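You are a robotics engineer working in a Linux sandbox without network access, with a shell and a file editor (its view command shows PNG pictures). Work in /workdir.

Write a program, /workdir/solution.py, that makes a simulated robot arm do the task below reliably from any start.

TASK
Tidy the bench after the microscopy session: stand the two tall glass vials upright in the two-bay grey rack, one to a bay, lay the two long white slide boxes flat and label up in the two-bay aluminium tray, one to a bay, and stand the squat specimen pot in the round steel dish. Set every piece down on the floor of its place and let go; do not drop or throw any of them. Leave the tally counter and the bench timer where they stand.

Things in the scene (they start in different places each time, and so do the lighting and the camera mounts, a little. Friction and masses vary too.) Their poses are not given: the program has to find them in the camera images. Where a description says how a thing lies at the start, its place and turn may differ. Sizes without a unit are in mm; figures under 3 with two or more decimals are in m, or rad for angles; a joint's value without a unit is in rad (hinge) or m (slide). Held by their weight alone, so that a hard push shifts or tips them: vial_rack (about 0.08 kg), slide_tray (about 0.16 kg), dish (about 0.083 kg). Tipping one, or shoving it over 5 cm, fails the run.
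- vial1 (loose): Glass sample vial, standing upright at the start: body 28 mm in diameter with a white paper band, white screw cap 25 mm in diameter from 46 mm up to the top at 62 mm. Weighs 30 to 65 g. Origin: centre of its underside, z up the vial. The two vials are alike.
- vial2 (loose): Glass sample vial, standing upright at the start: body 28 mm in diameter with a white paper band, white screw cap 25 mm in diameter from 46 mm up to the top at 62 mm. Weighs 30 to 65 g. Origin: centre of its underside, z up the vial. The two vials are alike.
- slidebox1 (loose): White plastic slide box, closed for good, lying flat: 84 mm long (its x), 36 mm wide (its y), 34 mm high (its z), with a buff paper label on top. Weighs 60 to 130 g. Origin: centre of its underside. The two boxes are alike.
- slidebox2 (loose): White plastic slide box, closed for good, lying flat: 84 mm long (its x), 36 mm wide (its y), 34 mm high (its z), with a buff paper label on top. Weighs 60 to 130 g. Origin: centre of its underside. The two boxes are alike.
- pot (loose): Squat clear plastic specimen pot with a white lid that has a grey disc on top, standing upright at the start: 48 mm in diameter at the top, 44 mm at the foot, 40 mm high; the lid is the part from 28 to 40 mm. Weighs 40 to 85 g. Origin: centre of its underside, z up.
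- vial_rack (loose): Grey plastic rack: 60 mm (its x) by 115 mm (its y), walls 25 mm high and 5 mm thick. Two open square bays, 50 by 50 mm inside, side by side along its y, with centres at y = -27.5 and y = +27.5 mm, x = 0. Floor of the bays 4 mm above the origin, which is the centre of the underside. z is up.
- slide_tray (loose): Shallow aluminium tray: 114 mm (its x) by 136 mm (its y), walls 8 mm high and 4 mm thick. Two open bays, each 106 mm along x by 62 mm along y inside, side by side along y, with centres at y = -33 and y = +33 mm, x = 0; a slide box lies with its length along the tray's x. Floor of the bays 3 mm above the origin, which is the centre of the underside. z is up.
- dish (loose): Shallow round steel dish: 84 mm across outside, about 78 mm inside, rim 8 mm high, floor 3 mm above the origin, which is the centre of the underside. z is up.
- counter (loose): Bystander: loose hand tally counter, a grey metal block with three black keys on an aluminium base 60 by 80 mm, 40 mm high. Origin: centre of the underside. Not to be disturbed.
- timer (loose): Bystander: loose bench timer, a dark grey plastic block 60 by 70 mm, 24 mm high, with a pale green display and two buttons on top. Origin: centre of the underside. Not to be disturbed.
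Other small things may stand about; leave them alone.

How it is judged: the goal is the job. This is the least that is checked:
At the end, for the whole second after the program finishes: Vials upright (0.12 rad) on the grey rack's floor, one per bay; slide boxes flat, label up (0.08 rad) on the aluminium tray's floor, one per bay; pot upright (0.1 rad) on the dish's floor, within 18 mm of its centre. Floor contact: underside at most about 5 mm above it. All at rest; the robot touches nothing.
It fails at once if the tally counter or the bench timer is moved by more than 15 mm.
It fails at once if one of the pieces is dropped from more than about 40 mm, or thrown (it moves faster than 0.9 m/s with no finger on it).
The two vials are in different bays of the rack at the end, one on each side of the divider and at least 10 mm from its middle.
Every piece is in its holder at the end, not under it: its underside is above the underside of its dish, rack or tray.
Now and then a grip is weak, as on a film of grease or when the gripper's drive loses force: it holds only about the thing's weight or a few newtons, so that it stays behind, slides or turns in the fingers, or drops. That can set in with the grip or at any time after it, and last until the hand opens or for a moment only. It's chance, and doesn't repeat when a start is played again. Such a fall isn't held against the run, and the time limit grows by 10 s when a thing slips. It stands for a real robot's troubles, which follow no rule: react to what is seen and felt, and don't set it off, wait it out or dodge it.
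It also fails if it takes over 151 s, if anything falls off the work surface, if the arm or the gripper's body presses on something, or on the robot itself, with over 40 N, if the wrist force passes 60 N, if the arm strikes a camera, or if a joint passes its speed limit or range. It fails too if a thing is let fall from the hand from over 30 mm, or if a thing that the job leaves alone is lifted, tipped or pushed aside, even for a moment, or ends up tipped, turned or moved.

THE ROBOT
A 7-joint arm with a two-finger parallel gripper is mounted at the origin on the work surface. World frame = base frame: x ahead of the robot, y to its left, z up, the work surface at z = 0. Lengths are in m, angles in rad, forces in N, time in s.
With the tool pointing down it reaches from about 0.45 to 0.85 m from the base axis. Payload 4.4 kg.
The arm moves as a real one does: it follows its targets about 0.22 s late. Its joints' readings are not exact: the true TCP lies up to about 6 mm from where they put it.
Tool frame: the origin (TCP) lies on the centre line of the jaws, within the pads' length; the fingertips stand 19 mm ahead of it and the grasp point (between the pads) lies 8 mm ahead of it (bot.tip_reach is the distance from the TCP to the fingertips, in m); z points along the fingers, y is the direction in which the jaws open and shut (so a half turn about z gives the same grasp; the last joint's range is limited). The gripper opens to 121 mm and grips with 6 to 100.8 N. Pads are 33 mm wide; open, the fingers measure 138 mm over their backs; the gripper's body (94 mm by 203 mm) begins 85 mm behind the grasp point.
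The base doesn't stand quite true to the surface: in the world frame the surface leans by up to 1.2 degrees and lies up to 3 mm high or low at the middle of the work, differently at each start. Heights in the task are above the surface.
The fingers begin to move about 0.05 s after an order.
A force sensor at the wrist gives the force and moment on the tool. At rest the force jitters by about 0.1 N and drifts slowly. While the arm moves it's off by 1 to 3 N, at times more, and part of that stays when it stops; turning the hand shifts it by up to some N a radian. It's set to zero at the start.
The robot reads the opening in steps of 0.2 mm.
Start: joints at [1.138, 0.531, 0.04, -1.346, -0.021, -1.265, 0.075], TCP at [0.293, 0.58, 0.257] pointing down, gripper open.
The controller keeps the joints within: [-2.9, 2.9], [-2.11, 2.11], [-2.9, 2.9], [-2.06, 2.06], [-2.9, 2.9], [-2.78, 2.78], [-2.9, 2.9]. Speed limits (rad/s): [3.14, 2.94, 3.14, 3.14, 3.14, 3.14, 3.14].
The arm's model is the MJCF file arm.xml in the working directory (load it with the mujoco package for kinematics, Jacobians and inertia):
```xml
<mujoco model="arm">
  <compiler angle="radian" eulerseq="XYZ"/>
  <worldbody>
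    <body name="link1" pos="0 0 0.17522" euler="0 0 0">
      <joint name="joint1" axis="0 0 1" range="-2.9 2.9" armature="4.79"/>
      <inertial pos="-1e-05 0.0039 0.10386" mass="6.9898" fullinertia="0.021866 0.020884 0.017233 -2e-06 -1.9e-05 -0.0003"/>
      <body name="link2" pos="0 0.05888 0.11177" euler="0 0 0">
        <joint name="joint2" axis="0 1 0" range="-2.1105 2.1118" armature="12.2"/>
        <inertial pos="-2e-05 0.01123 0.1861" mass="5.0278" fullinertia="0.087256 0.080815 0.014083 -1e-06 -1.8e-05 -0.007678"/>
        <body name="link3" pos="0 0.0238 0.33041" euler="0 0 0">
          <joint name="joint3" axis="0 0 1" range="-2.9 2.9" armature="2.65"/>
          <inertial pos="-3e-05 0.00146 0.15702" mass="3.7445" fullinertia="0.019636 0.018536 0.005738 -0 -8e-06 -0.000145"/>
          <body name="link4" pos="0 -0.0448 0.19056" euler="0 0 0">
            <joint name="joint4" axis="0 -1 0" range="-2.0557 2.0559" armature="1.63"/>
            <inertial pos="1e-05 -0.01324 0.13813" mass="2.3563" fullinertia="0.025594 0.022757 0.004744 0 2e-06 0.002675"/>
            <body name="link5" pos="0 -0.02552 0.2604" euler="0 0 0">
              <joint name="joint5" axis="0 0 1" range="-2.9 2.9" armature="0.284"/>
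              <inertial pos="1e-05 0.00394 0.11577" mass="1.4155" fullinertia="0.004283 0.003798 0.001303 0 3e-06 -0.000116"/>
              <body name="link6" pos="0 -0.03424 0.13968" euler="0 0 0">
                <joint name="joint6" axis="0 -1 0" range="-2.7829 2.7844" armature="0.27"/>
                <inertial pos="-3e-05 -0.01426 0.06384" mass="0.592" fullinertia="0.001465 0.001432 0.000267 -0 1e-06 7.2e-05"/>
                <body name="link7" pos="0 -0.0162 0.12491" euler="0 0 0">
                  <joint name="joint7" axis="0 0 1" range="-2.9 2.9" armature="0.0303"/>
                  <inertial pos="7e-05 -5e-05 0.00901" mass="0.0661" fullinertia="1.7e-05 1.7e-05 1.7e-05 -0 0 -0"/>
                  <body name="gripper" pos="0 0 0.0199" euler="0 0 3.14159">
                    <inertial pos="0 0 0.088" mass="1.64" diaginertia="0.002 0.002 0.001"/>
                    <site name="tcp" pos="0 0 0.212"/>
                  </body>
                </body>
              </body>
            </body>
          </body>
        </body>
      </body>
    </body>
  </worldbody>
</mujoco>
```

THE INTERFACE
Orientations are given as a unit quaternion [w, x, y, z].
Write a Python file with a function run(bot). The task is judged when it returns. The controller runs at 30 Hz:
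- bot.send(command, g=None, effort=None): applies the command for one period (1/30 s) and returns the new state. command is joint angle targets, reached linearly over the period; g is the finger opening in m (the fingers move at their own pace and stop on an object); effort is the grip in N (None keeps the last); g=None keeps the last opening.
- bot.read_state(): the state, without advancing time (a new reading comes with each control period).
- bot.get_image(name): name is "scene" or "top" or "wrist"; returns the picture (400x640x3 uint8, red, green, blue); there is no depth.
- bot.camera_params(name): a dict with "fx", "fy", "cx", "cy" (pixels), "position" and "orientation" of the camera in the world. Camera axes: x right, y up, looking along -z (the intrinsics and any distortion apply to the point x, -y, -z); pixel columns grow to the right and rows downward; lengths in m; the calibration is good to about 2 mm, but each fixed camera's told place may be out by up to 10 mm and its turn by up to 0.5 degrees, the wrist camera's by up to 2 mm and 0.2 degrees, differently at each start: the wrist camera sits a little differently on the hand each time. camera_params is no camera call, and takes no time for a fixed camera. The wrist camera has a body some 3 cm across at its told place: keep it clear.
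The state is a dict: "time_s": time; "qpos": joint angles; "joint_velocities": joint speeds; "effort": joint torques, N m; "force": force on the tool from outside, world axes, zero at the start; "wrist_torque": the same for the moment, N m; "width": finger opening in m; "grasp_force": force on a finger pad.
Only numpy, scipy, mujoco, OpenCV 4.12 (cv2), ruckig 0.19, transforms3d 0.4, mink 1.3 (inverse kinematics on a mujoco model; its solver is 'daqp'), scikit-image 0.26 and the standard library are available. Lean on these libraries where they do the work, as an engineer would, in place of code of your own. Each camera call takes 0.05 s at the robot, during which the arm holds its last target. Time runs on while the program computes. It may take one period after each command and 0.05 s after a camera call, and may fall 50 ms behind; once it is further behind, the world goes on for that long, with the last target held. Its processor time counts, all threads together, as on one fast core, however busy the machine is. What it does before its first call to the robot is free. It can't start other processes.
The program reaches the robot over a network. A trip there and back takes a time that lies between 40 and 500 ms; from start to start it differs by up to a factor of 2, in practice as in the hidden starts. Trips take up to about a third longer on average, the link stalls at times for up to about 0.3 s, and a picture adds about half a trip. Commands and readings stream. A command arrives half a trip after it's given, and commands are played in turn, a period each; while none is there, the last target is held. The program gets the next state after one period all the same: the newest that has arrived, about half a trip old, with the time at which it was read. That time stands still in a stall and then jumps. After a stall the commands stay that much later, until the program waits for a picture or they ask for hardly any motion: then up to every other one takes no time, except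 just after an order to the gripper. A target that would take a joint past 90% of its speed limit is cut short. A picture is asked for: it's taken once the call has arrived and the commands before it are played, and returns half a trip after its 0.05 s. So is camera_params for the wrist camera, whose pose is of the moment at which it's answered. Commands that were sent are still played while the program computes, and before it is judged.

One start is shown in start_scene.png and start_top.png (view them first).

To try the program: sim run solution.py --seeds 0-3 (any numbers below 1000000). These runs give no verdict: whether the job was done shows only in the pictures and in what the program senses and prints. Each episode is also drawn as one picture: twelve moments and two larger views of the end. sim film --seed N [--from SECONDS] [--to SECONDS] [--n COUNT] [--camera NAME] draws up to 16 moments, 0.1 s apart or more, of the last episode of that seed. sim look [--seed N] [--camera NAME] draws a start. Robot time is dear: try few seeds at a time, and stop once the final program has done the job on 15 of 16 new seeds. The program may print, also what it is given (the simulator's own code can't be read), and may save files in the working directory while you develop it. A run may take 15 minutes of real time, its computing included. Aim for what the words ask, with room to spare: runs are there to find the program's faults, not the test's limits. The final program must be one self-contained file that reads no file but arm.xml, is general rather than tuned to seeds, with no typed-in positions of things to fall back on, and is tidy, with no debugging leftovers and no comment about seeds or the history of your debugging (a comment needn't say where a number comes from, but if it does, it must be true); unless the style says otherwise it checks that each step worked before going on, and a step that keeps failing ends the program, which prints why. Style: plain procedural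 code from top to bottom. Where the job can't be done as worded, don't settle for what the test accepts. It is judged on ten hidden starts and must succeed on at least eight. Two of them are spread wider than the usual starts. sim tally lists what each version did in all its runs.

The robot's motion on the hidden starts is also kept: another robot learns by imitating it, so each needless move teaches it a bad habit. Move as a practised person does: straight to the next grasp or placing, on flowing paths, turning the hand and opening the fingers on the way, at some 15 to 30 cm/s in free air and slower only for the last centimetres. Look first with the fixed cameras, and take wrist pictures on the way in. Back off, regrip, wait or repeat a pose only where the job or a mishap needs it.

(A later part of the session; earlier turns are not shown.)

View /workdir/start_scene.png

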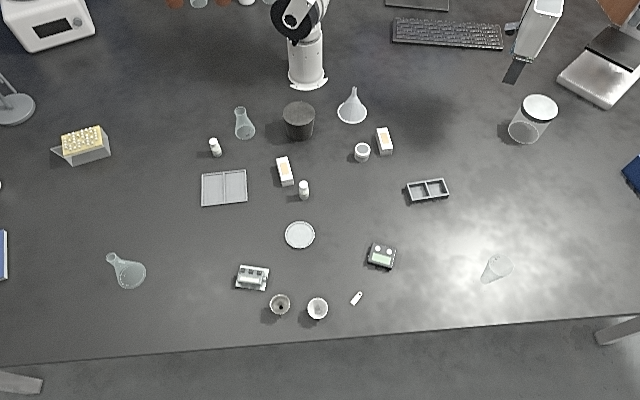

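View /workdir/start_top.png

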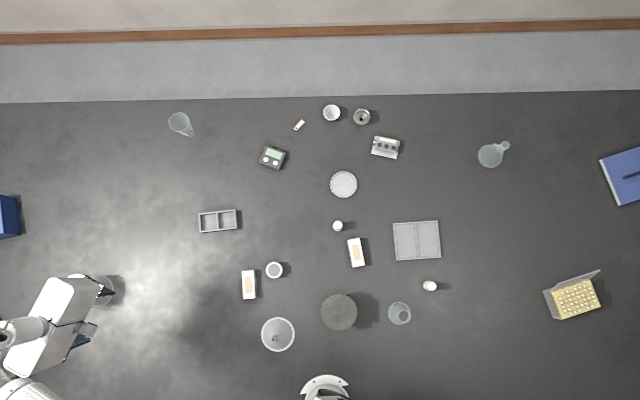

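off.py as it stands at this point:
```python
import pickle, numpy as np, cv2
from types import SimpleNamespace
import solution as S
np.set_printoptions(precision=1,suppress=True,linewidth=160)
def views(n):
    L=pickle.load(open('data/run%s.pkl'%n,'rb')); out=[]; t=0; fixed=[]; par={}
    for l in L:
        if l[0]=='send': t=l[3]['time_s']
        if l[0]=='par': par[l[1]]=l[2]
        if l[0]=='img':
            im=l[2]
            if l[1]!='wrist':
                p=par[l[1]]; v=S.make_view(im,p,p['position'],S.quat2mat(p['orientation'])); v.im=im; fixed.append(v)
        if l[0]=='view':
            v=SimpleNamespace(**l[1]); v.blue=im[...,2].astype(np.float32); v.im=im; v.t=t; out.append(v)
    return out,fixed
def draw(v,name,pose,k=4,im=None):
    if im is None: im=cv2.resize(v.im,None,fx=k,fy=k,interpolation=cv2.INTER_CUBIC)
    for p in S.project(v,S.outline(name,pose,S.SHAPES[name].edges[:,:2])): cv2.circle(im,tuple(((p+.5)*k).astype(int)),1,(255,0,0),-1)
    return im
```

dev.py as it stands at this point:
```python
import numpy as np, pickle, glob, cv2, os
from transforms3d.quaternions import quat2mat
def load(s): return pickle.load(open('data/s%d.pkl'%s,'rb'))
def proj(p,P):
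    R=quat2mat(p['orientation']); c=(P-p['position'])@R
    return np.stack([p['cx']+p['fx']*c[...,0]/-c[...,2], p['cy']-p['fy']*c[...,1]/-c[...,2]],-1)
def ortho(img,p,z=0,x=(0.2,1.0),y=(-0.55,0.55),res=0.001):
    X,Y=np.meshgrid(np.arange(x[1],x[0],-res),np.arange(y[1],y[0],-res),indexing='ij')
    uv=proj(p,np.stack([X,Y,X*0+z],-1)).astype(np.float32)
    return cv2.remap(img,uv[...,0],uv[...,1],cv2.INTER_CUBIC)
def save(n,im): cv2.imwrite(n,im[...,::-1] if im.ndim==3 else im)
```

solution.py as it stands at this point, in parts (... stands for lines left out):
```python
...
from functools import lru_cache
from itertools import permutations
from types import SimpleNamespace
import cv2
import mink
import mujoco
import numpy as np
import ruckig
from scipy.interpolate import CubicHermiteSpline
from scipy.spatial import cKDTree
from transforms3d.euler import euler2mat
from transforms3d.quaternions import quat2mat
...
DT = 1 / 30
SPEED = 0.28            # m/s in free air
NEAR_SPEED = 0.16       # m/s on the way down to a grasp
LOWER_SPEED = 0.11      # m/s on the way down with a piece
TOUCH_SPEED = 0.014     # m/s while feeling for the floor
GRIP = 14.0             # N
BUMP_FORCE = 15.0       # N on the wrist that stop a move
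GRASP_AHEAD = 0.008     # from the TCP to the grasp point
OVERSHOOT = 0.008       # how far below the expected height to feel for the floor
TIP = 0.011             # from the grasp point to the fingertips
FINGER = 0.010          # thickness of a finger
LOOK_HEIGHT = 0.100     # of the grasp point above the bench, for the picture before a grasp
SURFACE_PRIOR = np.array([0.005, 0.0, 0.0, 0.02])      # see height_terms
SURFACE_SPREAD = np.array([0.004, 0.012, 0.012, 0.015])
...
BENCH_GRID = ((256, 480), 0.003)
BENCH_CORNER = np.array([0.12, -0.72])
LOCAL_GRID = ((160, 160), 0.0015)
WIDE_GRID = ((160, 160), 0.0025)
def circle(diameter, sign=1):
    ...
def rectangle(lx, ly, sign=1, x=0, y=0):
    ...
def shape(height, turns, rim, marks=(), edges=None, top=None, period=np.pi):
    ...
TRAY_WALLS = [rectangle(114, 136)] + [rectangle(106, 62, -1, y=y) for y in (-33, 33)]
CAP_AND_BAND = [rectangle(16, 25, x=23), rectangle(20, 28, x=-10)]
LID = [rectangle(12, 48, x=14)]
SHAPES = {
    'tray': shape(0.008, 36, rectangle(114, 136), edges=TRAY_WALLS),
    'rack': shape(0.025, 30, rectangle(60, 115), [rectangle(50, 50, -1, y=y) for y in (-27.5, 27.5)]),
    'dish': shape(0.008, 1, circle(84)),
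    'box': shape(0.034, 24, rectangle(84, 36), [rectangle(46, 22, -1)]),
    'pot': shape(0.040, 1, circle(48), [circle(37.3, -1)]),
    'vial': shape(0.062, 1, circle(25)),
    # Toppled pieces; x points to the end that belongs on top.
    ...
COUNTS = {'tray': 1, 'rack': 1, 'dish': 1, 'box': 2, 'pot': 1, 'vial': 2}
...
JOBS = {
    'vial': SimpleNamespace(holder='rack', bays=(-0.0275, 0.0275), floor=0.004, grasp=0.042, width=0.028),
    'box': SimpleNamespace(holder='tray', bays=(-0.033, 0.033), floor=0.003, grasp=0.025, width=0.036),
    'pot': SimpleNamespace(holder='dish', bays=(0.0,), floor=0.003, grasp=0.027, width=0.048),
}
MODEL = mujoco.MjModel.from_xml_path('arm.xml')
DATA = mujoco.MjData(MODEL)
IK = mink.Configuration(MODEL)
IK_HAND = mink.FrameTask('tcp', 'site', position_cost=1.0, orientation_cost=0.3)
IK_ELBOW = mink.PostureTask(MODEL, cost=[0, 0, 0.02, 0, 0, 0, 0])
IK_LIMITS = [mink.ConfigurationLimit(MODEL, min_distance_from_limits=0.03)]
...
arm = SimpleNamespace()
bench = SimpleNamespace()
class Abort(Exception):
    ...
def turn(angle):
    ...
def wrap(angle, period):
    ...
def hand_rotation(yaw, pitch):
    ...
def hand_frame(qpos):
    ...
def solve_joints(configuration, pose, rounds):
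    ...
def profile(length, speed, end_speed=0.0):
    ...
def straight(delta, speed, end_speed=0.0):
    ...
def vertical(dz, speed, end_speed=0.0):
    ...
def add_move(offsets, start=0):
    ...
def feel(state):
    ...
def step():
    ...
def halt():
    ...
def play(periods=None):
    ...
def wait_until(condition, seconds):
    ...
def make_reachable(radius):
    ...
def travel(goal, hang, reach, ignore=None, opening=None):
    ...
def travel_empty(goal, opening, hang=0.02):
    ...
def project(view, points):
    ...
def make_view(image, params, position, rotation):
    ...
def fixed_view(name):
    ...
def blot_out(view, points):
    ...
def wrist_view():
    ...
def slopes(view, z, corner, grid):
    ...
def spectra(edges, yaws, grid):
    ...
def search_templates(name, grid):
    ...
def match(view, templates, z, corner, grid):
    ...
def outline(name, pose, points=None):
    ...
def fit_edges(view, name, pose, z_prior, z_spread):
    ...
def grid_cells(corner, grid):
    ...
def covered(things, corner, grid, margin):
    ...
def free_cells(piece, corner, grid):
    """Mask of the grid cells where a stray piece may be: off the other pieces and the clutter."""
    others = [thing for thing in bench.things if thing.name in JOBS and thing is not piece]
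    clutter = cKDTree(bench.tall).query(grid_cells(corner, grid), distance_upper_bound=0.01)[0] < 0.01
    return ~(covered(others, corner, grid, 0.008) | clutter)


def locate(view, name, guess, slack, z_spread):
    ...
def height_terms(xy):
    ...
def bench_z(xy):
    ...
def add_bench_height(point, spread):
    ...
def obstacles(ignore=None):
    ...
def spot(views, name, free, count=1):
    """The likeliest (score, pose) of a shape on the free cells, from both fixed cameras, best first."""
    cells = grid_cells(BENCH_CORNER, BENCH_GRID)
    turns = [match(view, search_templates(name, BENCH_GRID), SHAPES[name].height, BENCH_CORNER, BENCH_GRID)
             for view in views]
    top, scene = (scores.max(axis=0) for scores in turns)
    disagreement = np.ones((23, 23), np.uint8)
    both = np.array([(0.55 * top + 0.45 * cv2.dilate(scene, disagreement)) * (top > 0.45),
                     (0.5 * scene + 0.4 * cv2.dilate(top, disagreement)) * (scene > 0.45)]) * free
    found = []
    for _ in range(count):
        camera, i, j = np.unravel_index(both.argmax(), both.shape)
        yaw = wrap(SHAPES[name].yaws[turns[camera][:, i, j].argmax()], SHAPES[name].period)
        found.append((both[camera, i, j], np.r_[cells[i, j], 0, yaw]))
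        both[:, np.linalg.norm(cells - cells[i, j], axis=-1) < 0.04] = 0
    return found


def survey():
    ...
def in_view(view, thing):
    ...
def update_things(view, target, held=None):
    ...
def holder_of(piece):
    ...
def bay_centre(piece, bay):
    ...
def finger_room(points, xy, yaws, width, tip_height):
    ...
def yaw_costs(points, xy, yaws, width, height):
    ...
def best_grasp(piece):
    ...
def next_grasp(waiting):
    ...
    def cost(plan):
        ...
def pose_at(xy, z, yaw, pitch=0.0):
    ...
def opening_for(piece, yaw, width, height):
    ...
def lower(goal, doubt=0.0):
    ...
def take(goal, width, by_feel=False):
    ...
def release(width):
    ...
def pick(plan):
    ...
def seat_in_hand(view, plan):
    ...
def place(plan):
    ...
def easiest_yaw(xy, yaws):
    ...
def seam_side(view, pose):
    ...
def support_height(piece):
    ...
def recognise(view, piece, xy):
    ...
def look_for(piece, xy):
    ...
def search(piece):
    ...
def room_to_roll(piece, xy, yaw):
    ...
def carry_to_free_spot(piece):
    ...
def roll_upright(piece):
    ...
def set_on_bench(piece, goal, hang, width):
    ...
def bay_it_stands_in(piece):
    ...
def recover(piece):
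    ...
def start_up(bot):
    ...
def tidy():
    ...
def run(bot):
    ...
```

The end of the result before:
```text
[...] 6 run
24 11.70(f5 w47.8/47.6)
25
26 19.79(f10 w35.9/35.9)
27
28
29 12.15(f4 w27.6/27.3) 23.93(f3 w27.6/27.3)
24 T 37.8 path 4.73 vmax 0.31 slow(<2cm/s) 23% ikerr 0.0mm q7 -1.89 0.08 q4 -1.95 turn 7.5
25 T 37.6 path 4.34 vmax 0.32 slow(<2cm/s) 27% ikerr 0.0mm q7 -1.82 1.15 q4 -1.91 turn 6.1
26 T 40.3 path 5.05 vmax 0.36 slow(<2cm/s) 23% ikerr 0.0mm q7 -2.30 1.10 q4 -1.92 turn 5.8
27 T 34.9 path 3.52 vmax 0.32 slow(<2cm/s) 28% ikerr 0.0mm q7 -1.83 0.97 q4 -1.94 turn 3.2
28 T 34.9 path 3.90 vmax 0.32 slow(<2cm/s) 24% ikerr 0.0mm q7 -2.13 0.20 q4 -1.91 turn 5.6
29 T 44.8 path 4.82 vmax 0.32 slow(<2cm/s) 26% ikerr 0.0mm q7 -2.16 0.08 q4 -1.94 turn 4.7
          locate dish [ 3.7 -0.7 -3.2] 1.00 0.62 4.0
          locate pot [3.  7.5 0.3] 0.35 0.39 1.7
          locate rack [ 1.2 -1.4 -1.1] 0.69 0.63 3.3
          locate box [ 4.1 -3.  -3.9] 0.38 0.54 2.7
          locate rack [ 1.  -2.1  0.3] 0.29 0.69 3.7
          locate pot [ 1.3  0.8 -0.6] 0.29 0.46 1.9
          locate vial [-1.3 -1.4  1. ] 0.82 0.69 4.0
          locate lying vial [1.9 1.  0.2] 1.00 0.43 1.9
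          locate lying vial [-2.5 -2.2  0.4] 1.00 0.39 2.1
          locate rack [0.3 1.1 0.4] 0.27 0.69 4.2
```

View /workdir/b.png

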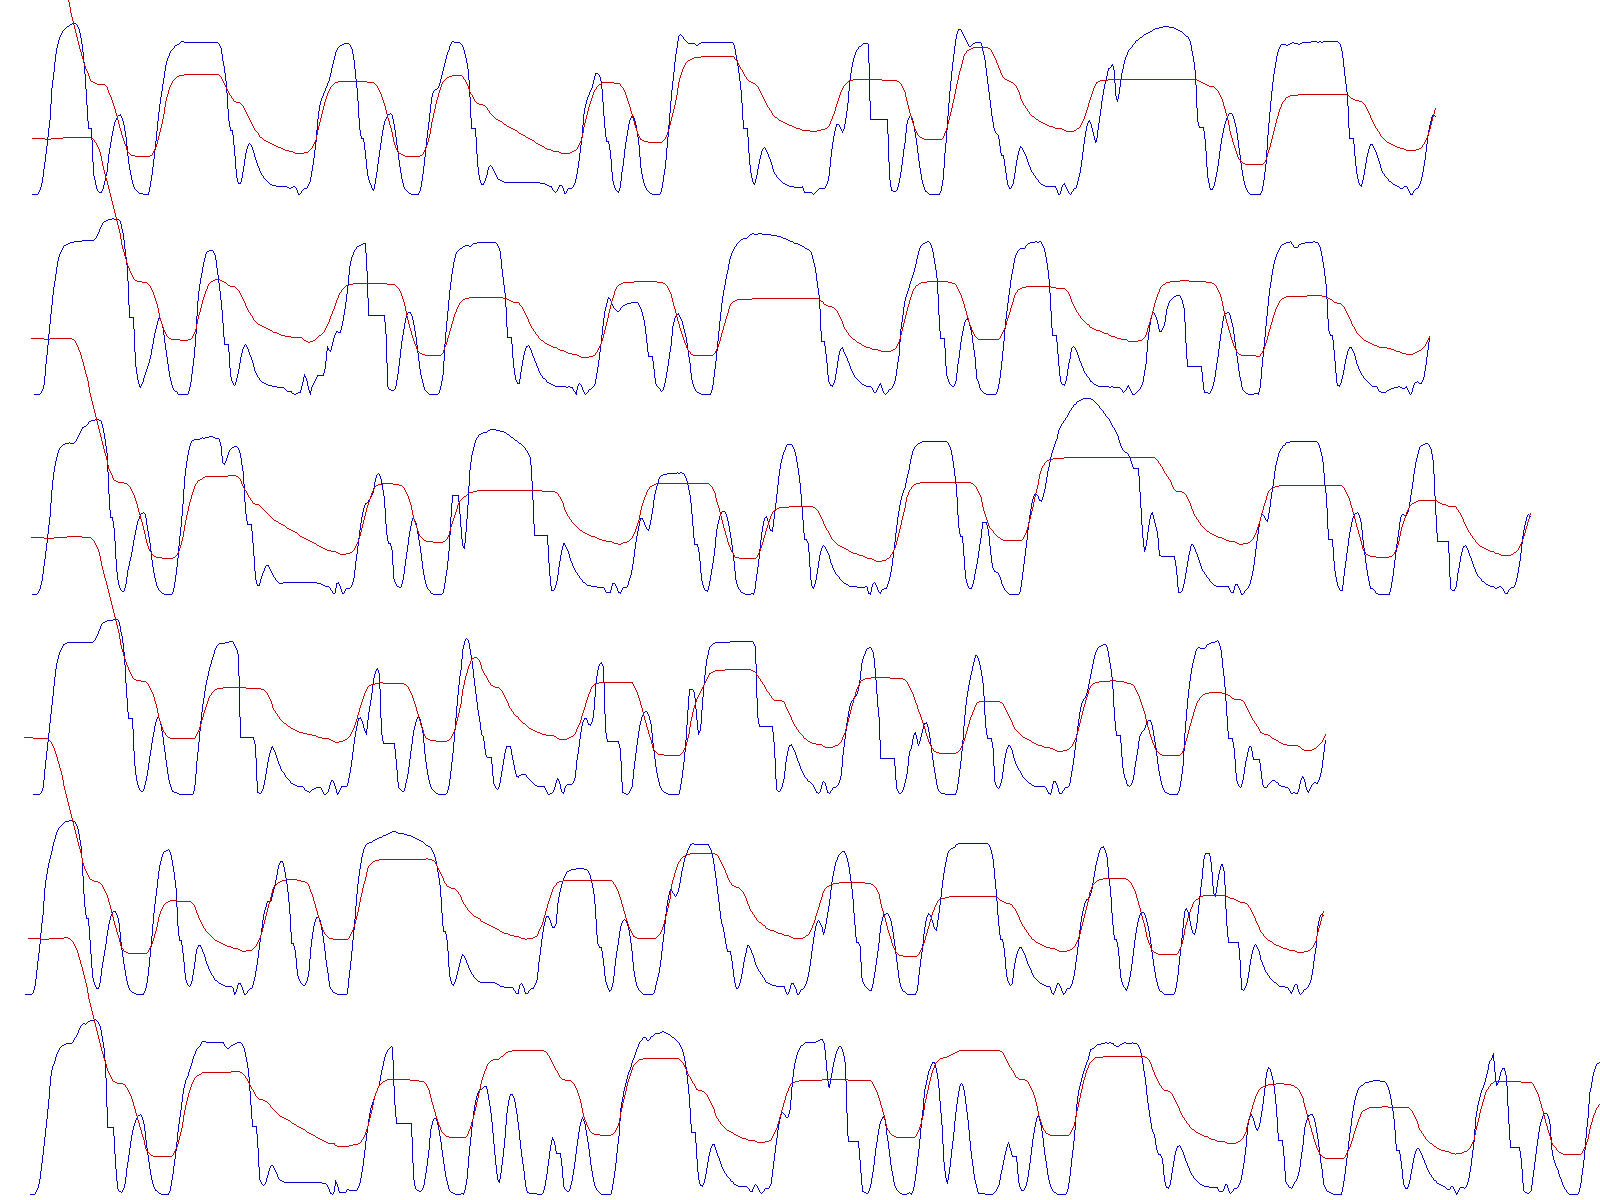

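```bash
cd /workdir; cat > t9.py <<'E'
from off import *
from dev import load, ortho
ims=[]
for n in range(30):
    if n<24:
        d=load(n); F=[]
        for c in('top','scene'):
            p=d[c+'_p']; v=S.make_view(d[c],p,p['position'],S.quat2mat(p['orientation'])); v.im=d[c]; F.append(v)
    else: F=views(n)[1]
    it=iter(F); S.fixed_view=lambda name: next(it); S.bench.things=[]; sp=S.spot; log=[]
    def spy(vs,name,free,count):
        r=sp(vs,name,free,count+1); log.append('%s %.2f/%.2f'%(name,r[-2][0],r[-1][0])); return r[:-1]
    S.spot=spy; S.survey(); S.spot=sp
    rooms=[]
    for t in S.bench.things:
        if t.name=='box':
            l=np.abs((S.bench.tall-t.pose[:2])@S.turn(t.pose[3])); rooms.append((l-[.047,.102]).max(1).min()*1e3)
    r=[np.linalg.norm(t.pose[:2]) for t in S.bench.things]
    print(n,*log,'body room',np.array(rooms),'r %.2f-%.2f'%(min(r),max(r)))
    im=F[0].im.copy()
    for P,c in((S.bench.clutter,(0,255,0)),(S.bench.tall,(255,0,0))):
        for u in S.project(F[0],np.c_[P,np.full(len(P),.04)]).astype(int): cv2.circle(im,tuple(u),0,c,-1)
    ims.append(im[90:380,80:580])
cv2.imwrite('a.png',np.vstack([np.hstack([ims[k] for k in row]) for row in((3,4,9),(11,18,20),(24,26,28),(13,14,22))])[...,::-1])
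E
python t9.py
```

View /workdir/a.png

```text
0 tray 0.91/0.00 rack 0.69/0.55 dish 0.94/0.37 box 0.89/0.52 pot 0.91/0.48 vial 0.93/0.71 body room [37.9 88.8] r 0.44-0.72
1 tray 0.92/0.00 rack 0.63/0.00 dish 0.89/0.00 box 0.67/0.61 pot 0.65/0.58 vial 0.92/0.67 body room [21.  89.5] r 0.44-0.66
2 tray 0.90/0.00 rack 0.70/0.49 dish 0.93/0.43 box 0.85/0.52 pot 0.92/0.49 vial 0.89/0.72 body room [43.9 80.8] r 0.45-0.67
3 tray 0.89/0.00 rack 0.67/0.49 dish 0.95/0.00 box 0.83/0.40 pot 0.86/0.58 vial 0.86/0.71 body room [ 64.4 126.6] r 0.43-0.63
4 tray 0.83/0.00 rack 0.82/0.63 dish 0.94/0.00 box 0.79/0.50 pot 0.88/0.57 vial 0.91/0.70 body room [ 56.5 175.4] r 0.42-0.66
5 tray 0.90/0.00 rack 0.70/0.41 dish 0.94/0.44 box 0.89/0.55 pot 0.89/0.56 vial 0.93/0.69 body room [83.1 56.5] r 0.43-0.65
6 tray 0.86/0.00 rack 0.75/0.53 dish 0.94/0.43 box 0.87/0.48 pot 0.87/0.51 vial 0.95/0.69 body room [152.6  57.5] r 0.42-0.70
7 tray 0.93/0.38 rack 0.79/0.53 dish 0.95/0.00 box 0.84/0.00 pot 0.89/0.46 vial 0.89/0.80 body room [67.6 60.3] r 0.46-0.65
8 tray 0.76/0.00 rack 0.76/0.46 dish 0.96/0.00 box 0.87/0.53 pot 0.85/0.44 vial 0.90/0.69 body room [ 76.9 -14.2] r 0.44-0.70
9 tray 0.92/0.00 rack 0.71/0.40 dish 0.95/0.44 box 0.88/0.56 pot 0.88/0.46 vial 0.91/0.70 body room [55.  83.6] r 0.47-0.68
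10 tray 0.70/0.00 rack 0.83/0.56 dish 0.94/0.46 box 0.72/0.54 pot 0.91/0.54 vial 0.94/0.68 body room [69.4 92.6] r 0.43-0.68
11 tray 0.95/0.47 rack 0.59/0.43 dish 0.96/0.44 box 0.79/0.51 pot 0.76/0.58 vial 0.84/0.70 body room [92. 51.] r 0.42-0.62
12 tray 0.93/0.00 rack 0.76/0.45 dish 0.96/0.47 box 0.87/0.56 pot 0.90/0.53 vial 0.89/0.72 body room [ 80.8 115. ] r 0.44-0.65
13 tray 0.57/0.00 rack 0.80/0.51 dish 0.96/0.38 box 0.86/0.56 pot 0.91/0.50 vial 0.93/0.69 body room [65.3 26.5] r 0.45-0.72
14 tray 0.90/0.00 rack 0.69/0.47 dish 0.96/0.00 box 0.83/0.52 pot 0.89/0.46 vial 0.88/0.71 body room [113.9  93. ] r 0.43-0.72
15 tray 0.84/0.00 rack 0.64/0.47 dish 0.95/-0.00 box 0.83/0.50 pot 0.88/0.52 vial 0.84/0.69 body room [27.6 98.7] r 0.43-0.66
16 tray 0.87/0.00 rack 0.67/0.46 dish 0.94/0.00 box 0.86/0.60 pot 0.90/0.54 vial 0.91/0.69 body room [110.6  69.3] r 0.48-0.71
17 tray 0.77/0.00 rack 0.78/0.53 dish 0.93/0.40 box 0.85/0.61 pot 0.94/0.60 vial 0.93/0.68 body room [78.4 37.9] r 0.45-0.69
18 tray 0.90/0.45 rack 0.76/0.49 dish 0.95/0.42 box 0.83/0.47 pot 0.81/0.47 vial 0.95/0.71 body room [63.4 63.5] r 0.43-0.69
19 tray 0.88/0.00 rack 0.76/0.44 dish 0.91/0.00 box 0.86/0.58 pot 0.87/0.51 vial 0.91/0.72 body room [64.7 43.8] r 0.44-0.69
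20 tray 0.94/0.00 rack 0.70/0.41 dish 0.96/0.42 box 0.84/0.58 pot 0.90/0.50 vial 0.91/0.69 body room [84.2 36.1] r 0.48-0.73
21 tray 0.88/0.00 rack 0.77/0.43 dish 0.91/0.00 box 0.83/0.44 pot 0.88/0.45 vial 0.92/0.71 body room [ 83.4 157.3] r 0.44-0.66
22 tray 0.91/0.00 rack 0.69/0.53 dish 0.96/0.00 box 0.82/0.43 pot 0.85/0.62 vial 0.84/0.73 body room [ 92.1 139.4] r 0.43-0.70
23 tray 0.92/0.00 rack 0.84/0.42 dish 0.95/0.00 box 0.84/0.62 pot 0.85/0.45 vial 0.89/0.72 body room [78.4  8. ] r 0.43-0.70
24 tray 0.94/0.00 rack 0.72/0.41 dish 0.96/0.44 box 0.83/0.53 pot 0.91/0.59 vial 0.90/0.69 body room [172.   49.7] r 0.42-0.70
25 tray 0.88/0.00 rack 0.73/0.42 dish 0.94/0.00 box 0.79/0.40 pot 0.82/0.52 vial 0.89/0.68 body room [103.4  82. ] r 0.45-0.70
26 tray 0.83/0.00 rack 0.60/0.00 dish 0.95/0.00 box 0.69/0.50 pot 0.81/0.61 vial 0.87/0.70 body room [  8.  -26.2] r 0.42-0.64
27 tray 0.91/0.39 rack 0.73/0.45 dish 0.96/0.00 box 0.86/0.47 pot 0.87/0.40 vial 0.86/0.77 body room [ 42.2 113.8] r 0.47-0.70
28 tray 0.93/0.46 rack 0.78/0.57 dish 0.94/0.00 box 0.77/0.47 pot 0.88/0.48 vial 0.85/0.76 body room [111.3  40.6] r 0.47-0.65
29 tray 0.95/0.42 rack 0.70/0.42 dish 0.96/0.40 box 0.82/0.44 pot 0.85/0.58 vial 0.88/0.69 body room [21.8 76.4] r 0.43-0.70
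```

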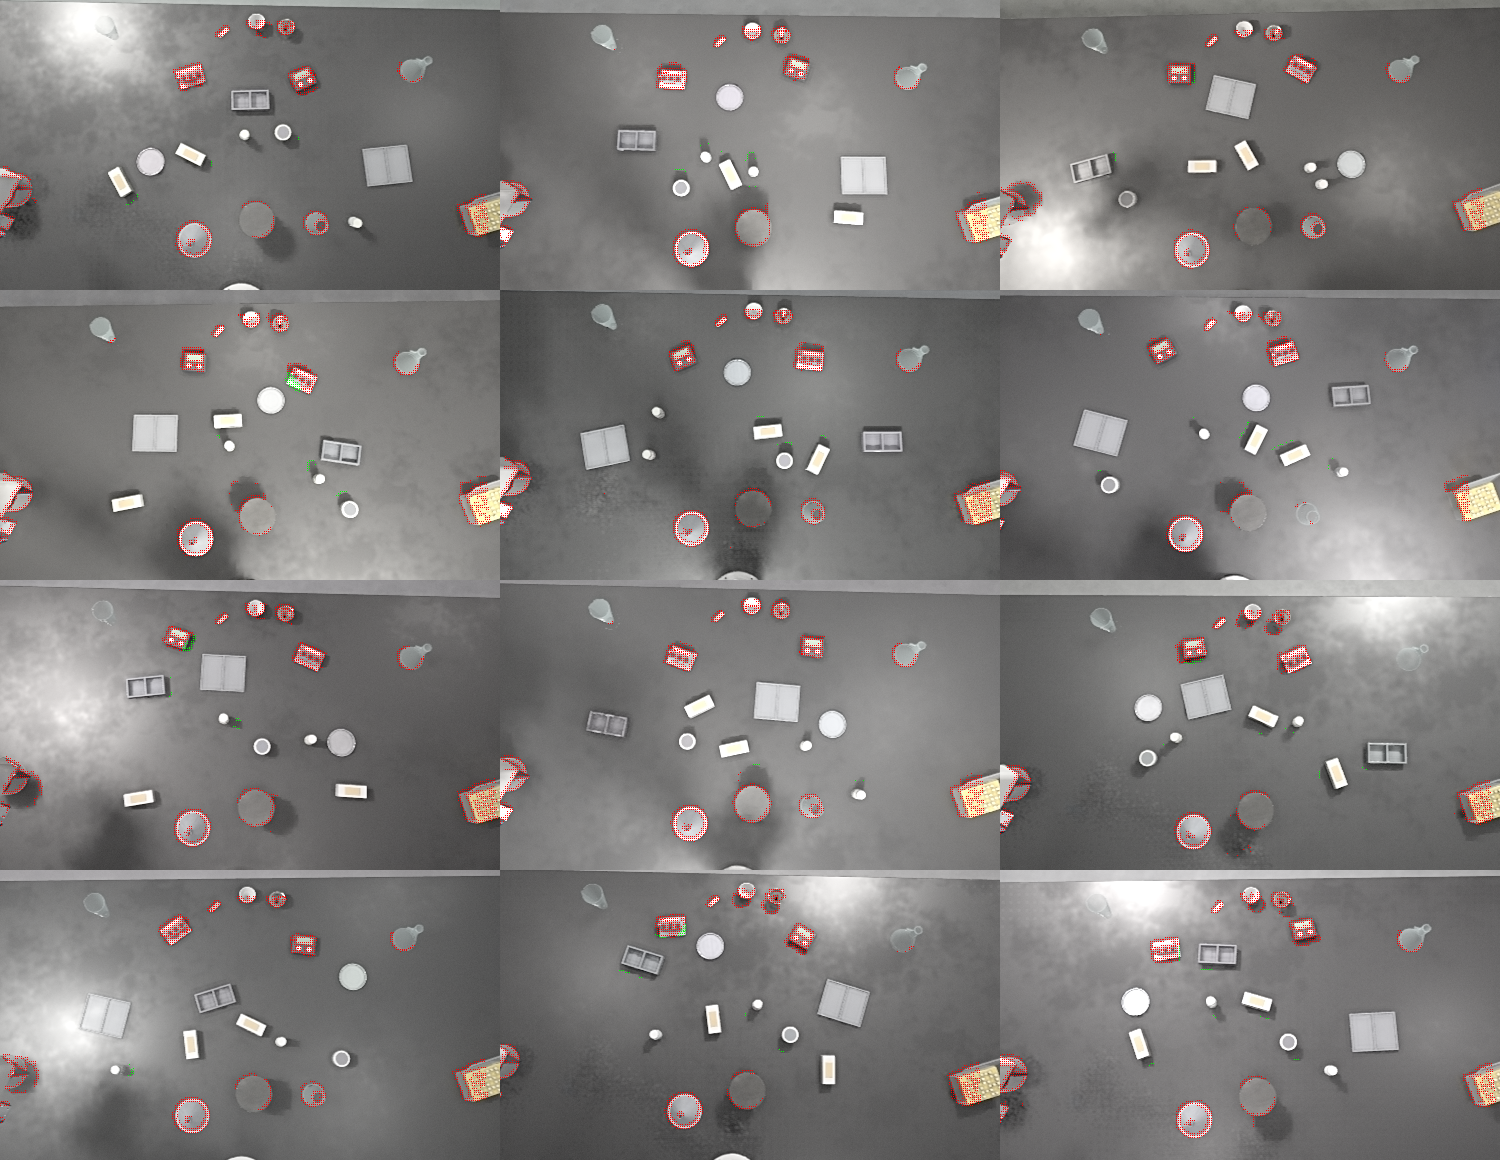

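```bash
cd /workdir; python - <<'E'
s=open('solution.py').read()
def rep(a,b):
    global s
    assert s.count(a)>=1,a
    s=s.replace(a,b)
def between(a,b,new):
    global s
    i=s.index(a); j=s.index(b,i) if b else len(s); s=s[:i]+new+s[j:]
between("    disagreement = np.ones","    found = []",'''    disagreement = cv2.getStructuringElement(cv2.MORPH_ELLIPSE, (23, 23))
    both = []
    # Glare may spoil one camera's view, so the better score counts more. The top camera's place is preferred.
    for own, other, handicap in ((top, scene, 0.0), (scene, top, 0.06)):
        other = cv2.dilate(other, disagreement)
        score = 0.65 * np.maximum(own, other) + 0.35 * np.minimum(own, other) - 0.2 * np.maximum(other - own, 0)
        both.append((score - handicap) * free * (own > 0.45))
    both = np.array(both)
''')
rep("    return ~(covered(others, corner, grid, 0.008) | clutter)","    return ~(covered(others, corner, grid, 0.008) | (clutter & piece.seen))")
rep('''may be: off the other pieces and the clutter."""''','''may be: off the other pieces and the clutter.

    A piece that the wrist camera has yet to see may itself have been taken for clutter.
    """''')
open('solution.py','w').write(s)
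E
sed -i "s|log.append('%s %.2f/%.2f'%(name,r\[-2\]\[0\],r\[-1\]\[0\]))|log.append('%s %.2f/%.2f'%(name,r[-2][0],r[-1][0])+(str((r[-1][1][:2]*1e3).round()) if r[-2][0]-r[-1][0]<.13 else ''))|" t9.py; python t9.py | sed 's/body.*//'
```

```text
0 tray 0.91/0.00 rack 0.70/0.55 dish 0.94/0.40 box 0.89/0.52 pot 0.91/0.49 vial 0.93/0.73 
1 tray 0.92/0.00 rack 0.63/0.00 dish 0.90/0.00 box 0.69/0.61[723. 183.] pot 0.69/0.61[ 855. -105.] vial 0.92/0.68 
2 tray 0.90/0.00 rack 0.70/0.42 dish 0.93/0.45 box 0.86/0.52 pot 0.93/0.51 vial 0.90/0.72 
3 tray 0.89/0.00 rack 0.67/0.48 dish 0.95/0.00 box 0.84/0.38 pot 0.87/0.58 vial 0.87/0.72 
4 tray 0.86/0.00 rack 0.82/0.63 dish 0.94/0.00 box 0.79/0.52 pot 0.88/0.59 vial 0.91/0.70 
5 tray 0.91/0.00 rack 0.70/0.38 dish 0.94/0.44 box 0.90/0.55 pot 0.89/0.56 vial 0.93/0.69 
6 tray 0.87/0.00 rack 0.75/0.48 dish 0.94/0.44 box 0.87/0.50 pot 0.87/0.54 vial 0.95/0.70 
7 tray 0.93/0.38 rack 0.79/0.49 dish 0.95/0.00 box 0.84/0.00 pot 0.90/0.48 vial 0.89/0.80[699. 189.] 
8 tray 0.79/0.00 rack 0.76/0.46 dish 0.96/0.00 box 0.87/0.53 pot 0.85/0.45 vial 0.90/0.68 
9 tray 0.93/0.00 rack 0.71/0.39 dish 0.95/0.46 box 0.88/0.57 pot 0.88/0.46 vial 0.91/0.70 
10 tray 0.75/0.00 rack 0.83/0.46 dish 0.94/0.47 box 0.74/0.54 pot 0.91/0.57 vial 0.94/0.68 
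11 tray 0.95/0.47 rack 0.61/0.44 dish 0.96/0.45 box 0.79/0.51 pot 0.78/0.60 vial 0.85/0.69 
12 tray 0.93/0.00 rack 0.76/0.45 dish 0.96/0.48 box 0.87/0.56 pot 0.92/0.53 vial 0.90/0.73 
13 tray 0.62/0.00 rack 0.80/0.49 dish 0.96/0.39 box 0.86/0.57 pot 0.91/0.53 vial 0.93/0.69 
14 tray 0.90/0.00 rack 0.69/0.47 dish 0.96/0.00 box 0.85/0.52 pot 0.90/0.49 vial 0.90/0.71 
15 tray 0.84/0.00 rack 0.64/0.39 dish 0.95/-0.00 box 0.84/0.51 pot 0.89/0.52 vial 0.85/0.69 
16 tray 0.87/0.00 rack 0.67/0.46 dish 0.94/0.00 box 0.87/0.60 pot 0.90/0.56 vial 0.91/0.69 
17 tray 0.78/0.00 rack 0.78/0.42 dish 0.93/0.42 box 0.86/0.61 pot 0.94/0.62 vial 0.93/0.66 
18 tray 0.90/0.45 rack 0.76/0.49 dish 0.95/0.43 box 0.83/0.48 pot 0.81/0.48 vial 0.95/0.70 
19 tray 0.88/0.00 rack 0.76/0.44 dish 0.91/0.00 box 0.87/0.53 pot 0.87/0.51 vial 0.91/0.73 
20 tray 0.94/0.00 rack 0.70/0.40 dish 0.96/0.45 box 0.84/0.58 pot 0.90/0.50 vial 0.91/0.69 
21 tray 0.88/0.00 rack 0.77/0.42 dish 0.91/0.00 box 0.84/0.46 pot 0.89/0.47 vial 0.93/0.71 
22 tray 0.91/0.00 rack 0.69/0.48 dish 0.96/0.00 box 0.83/0.42 pot 0.85/0.62 vial 0.84/0.75[ 747. -210.] 
23 tray 0.92/0.00 rack 0.84/0.42 dish 0.96/0.00 box 0.85/0.62 pot 0.86/0.49 vial 0.91/0.73 
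24 tray 0.94/0.00 rack 0.72/0.40 dish 0.96/0.45 box 0.84/0.53 pot 0.91/0.61 vial 0.90/0.69 
25 tray 0.88/0.00 rack 0.74/0.40 dish 0.94/0.00 box 0.81/0.40 pot 0.83/0.54 vial 0.90/0.69 
26 tray 0.85/0.00 rack 0.60/0.00 dish 0.95/0.00 box 0.72/0.50 pot 0.81/0.63 vial 0.87/0.70 
27 tray 0.91/0.38 rack 0.74/0.46 dish 0.96/0.00 box 0.86/0.47 pot 0.88/0.42 vial 0.87/0.78[ 756. -195.] 
28 tray 0.93/0.46 rack 0.79/0.46 dish 0.94/0.00 box 0.78/0.47 pot 0.89/0.50 vial 0.87/0.77[732. 180.] 
29 tray 0.95/0.42 rack 0.70/0.41 dish 0.96/0.39 box 0.83/0.45 pot 0.86/0.59 vial 0.89/0.69
```

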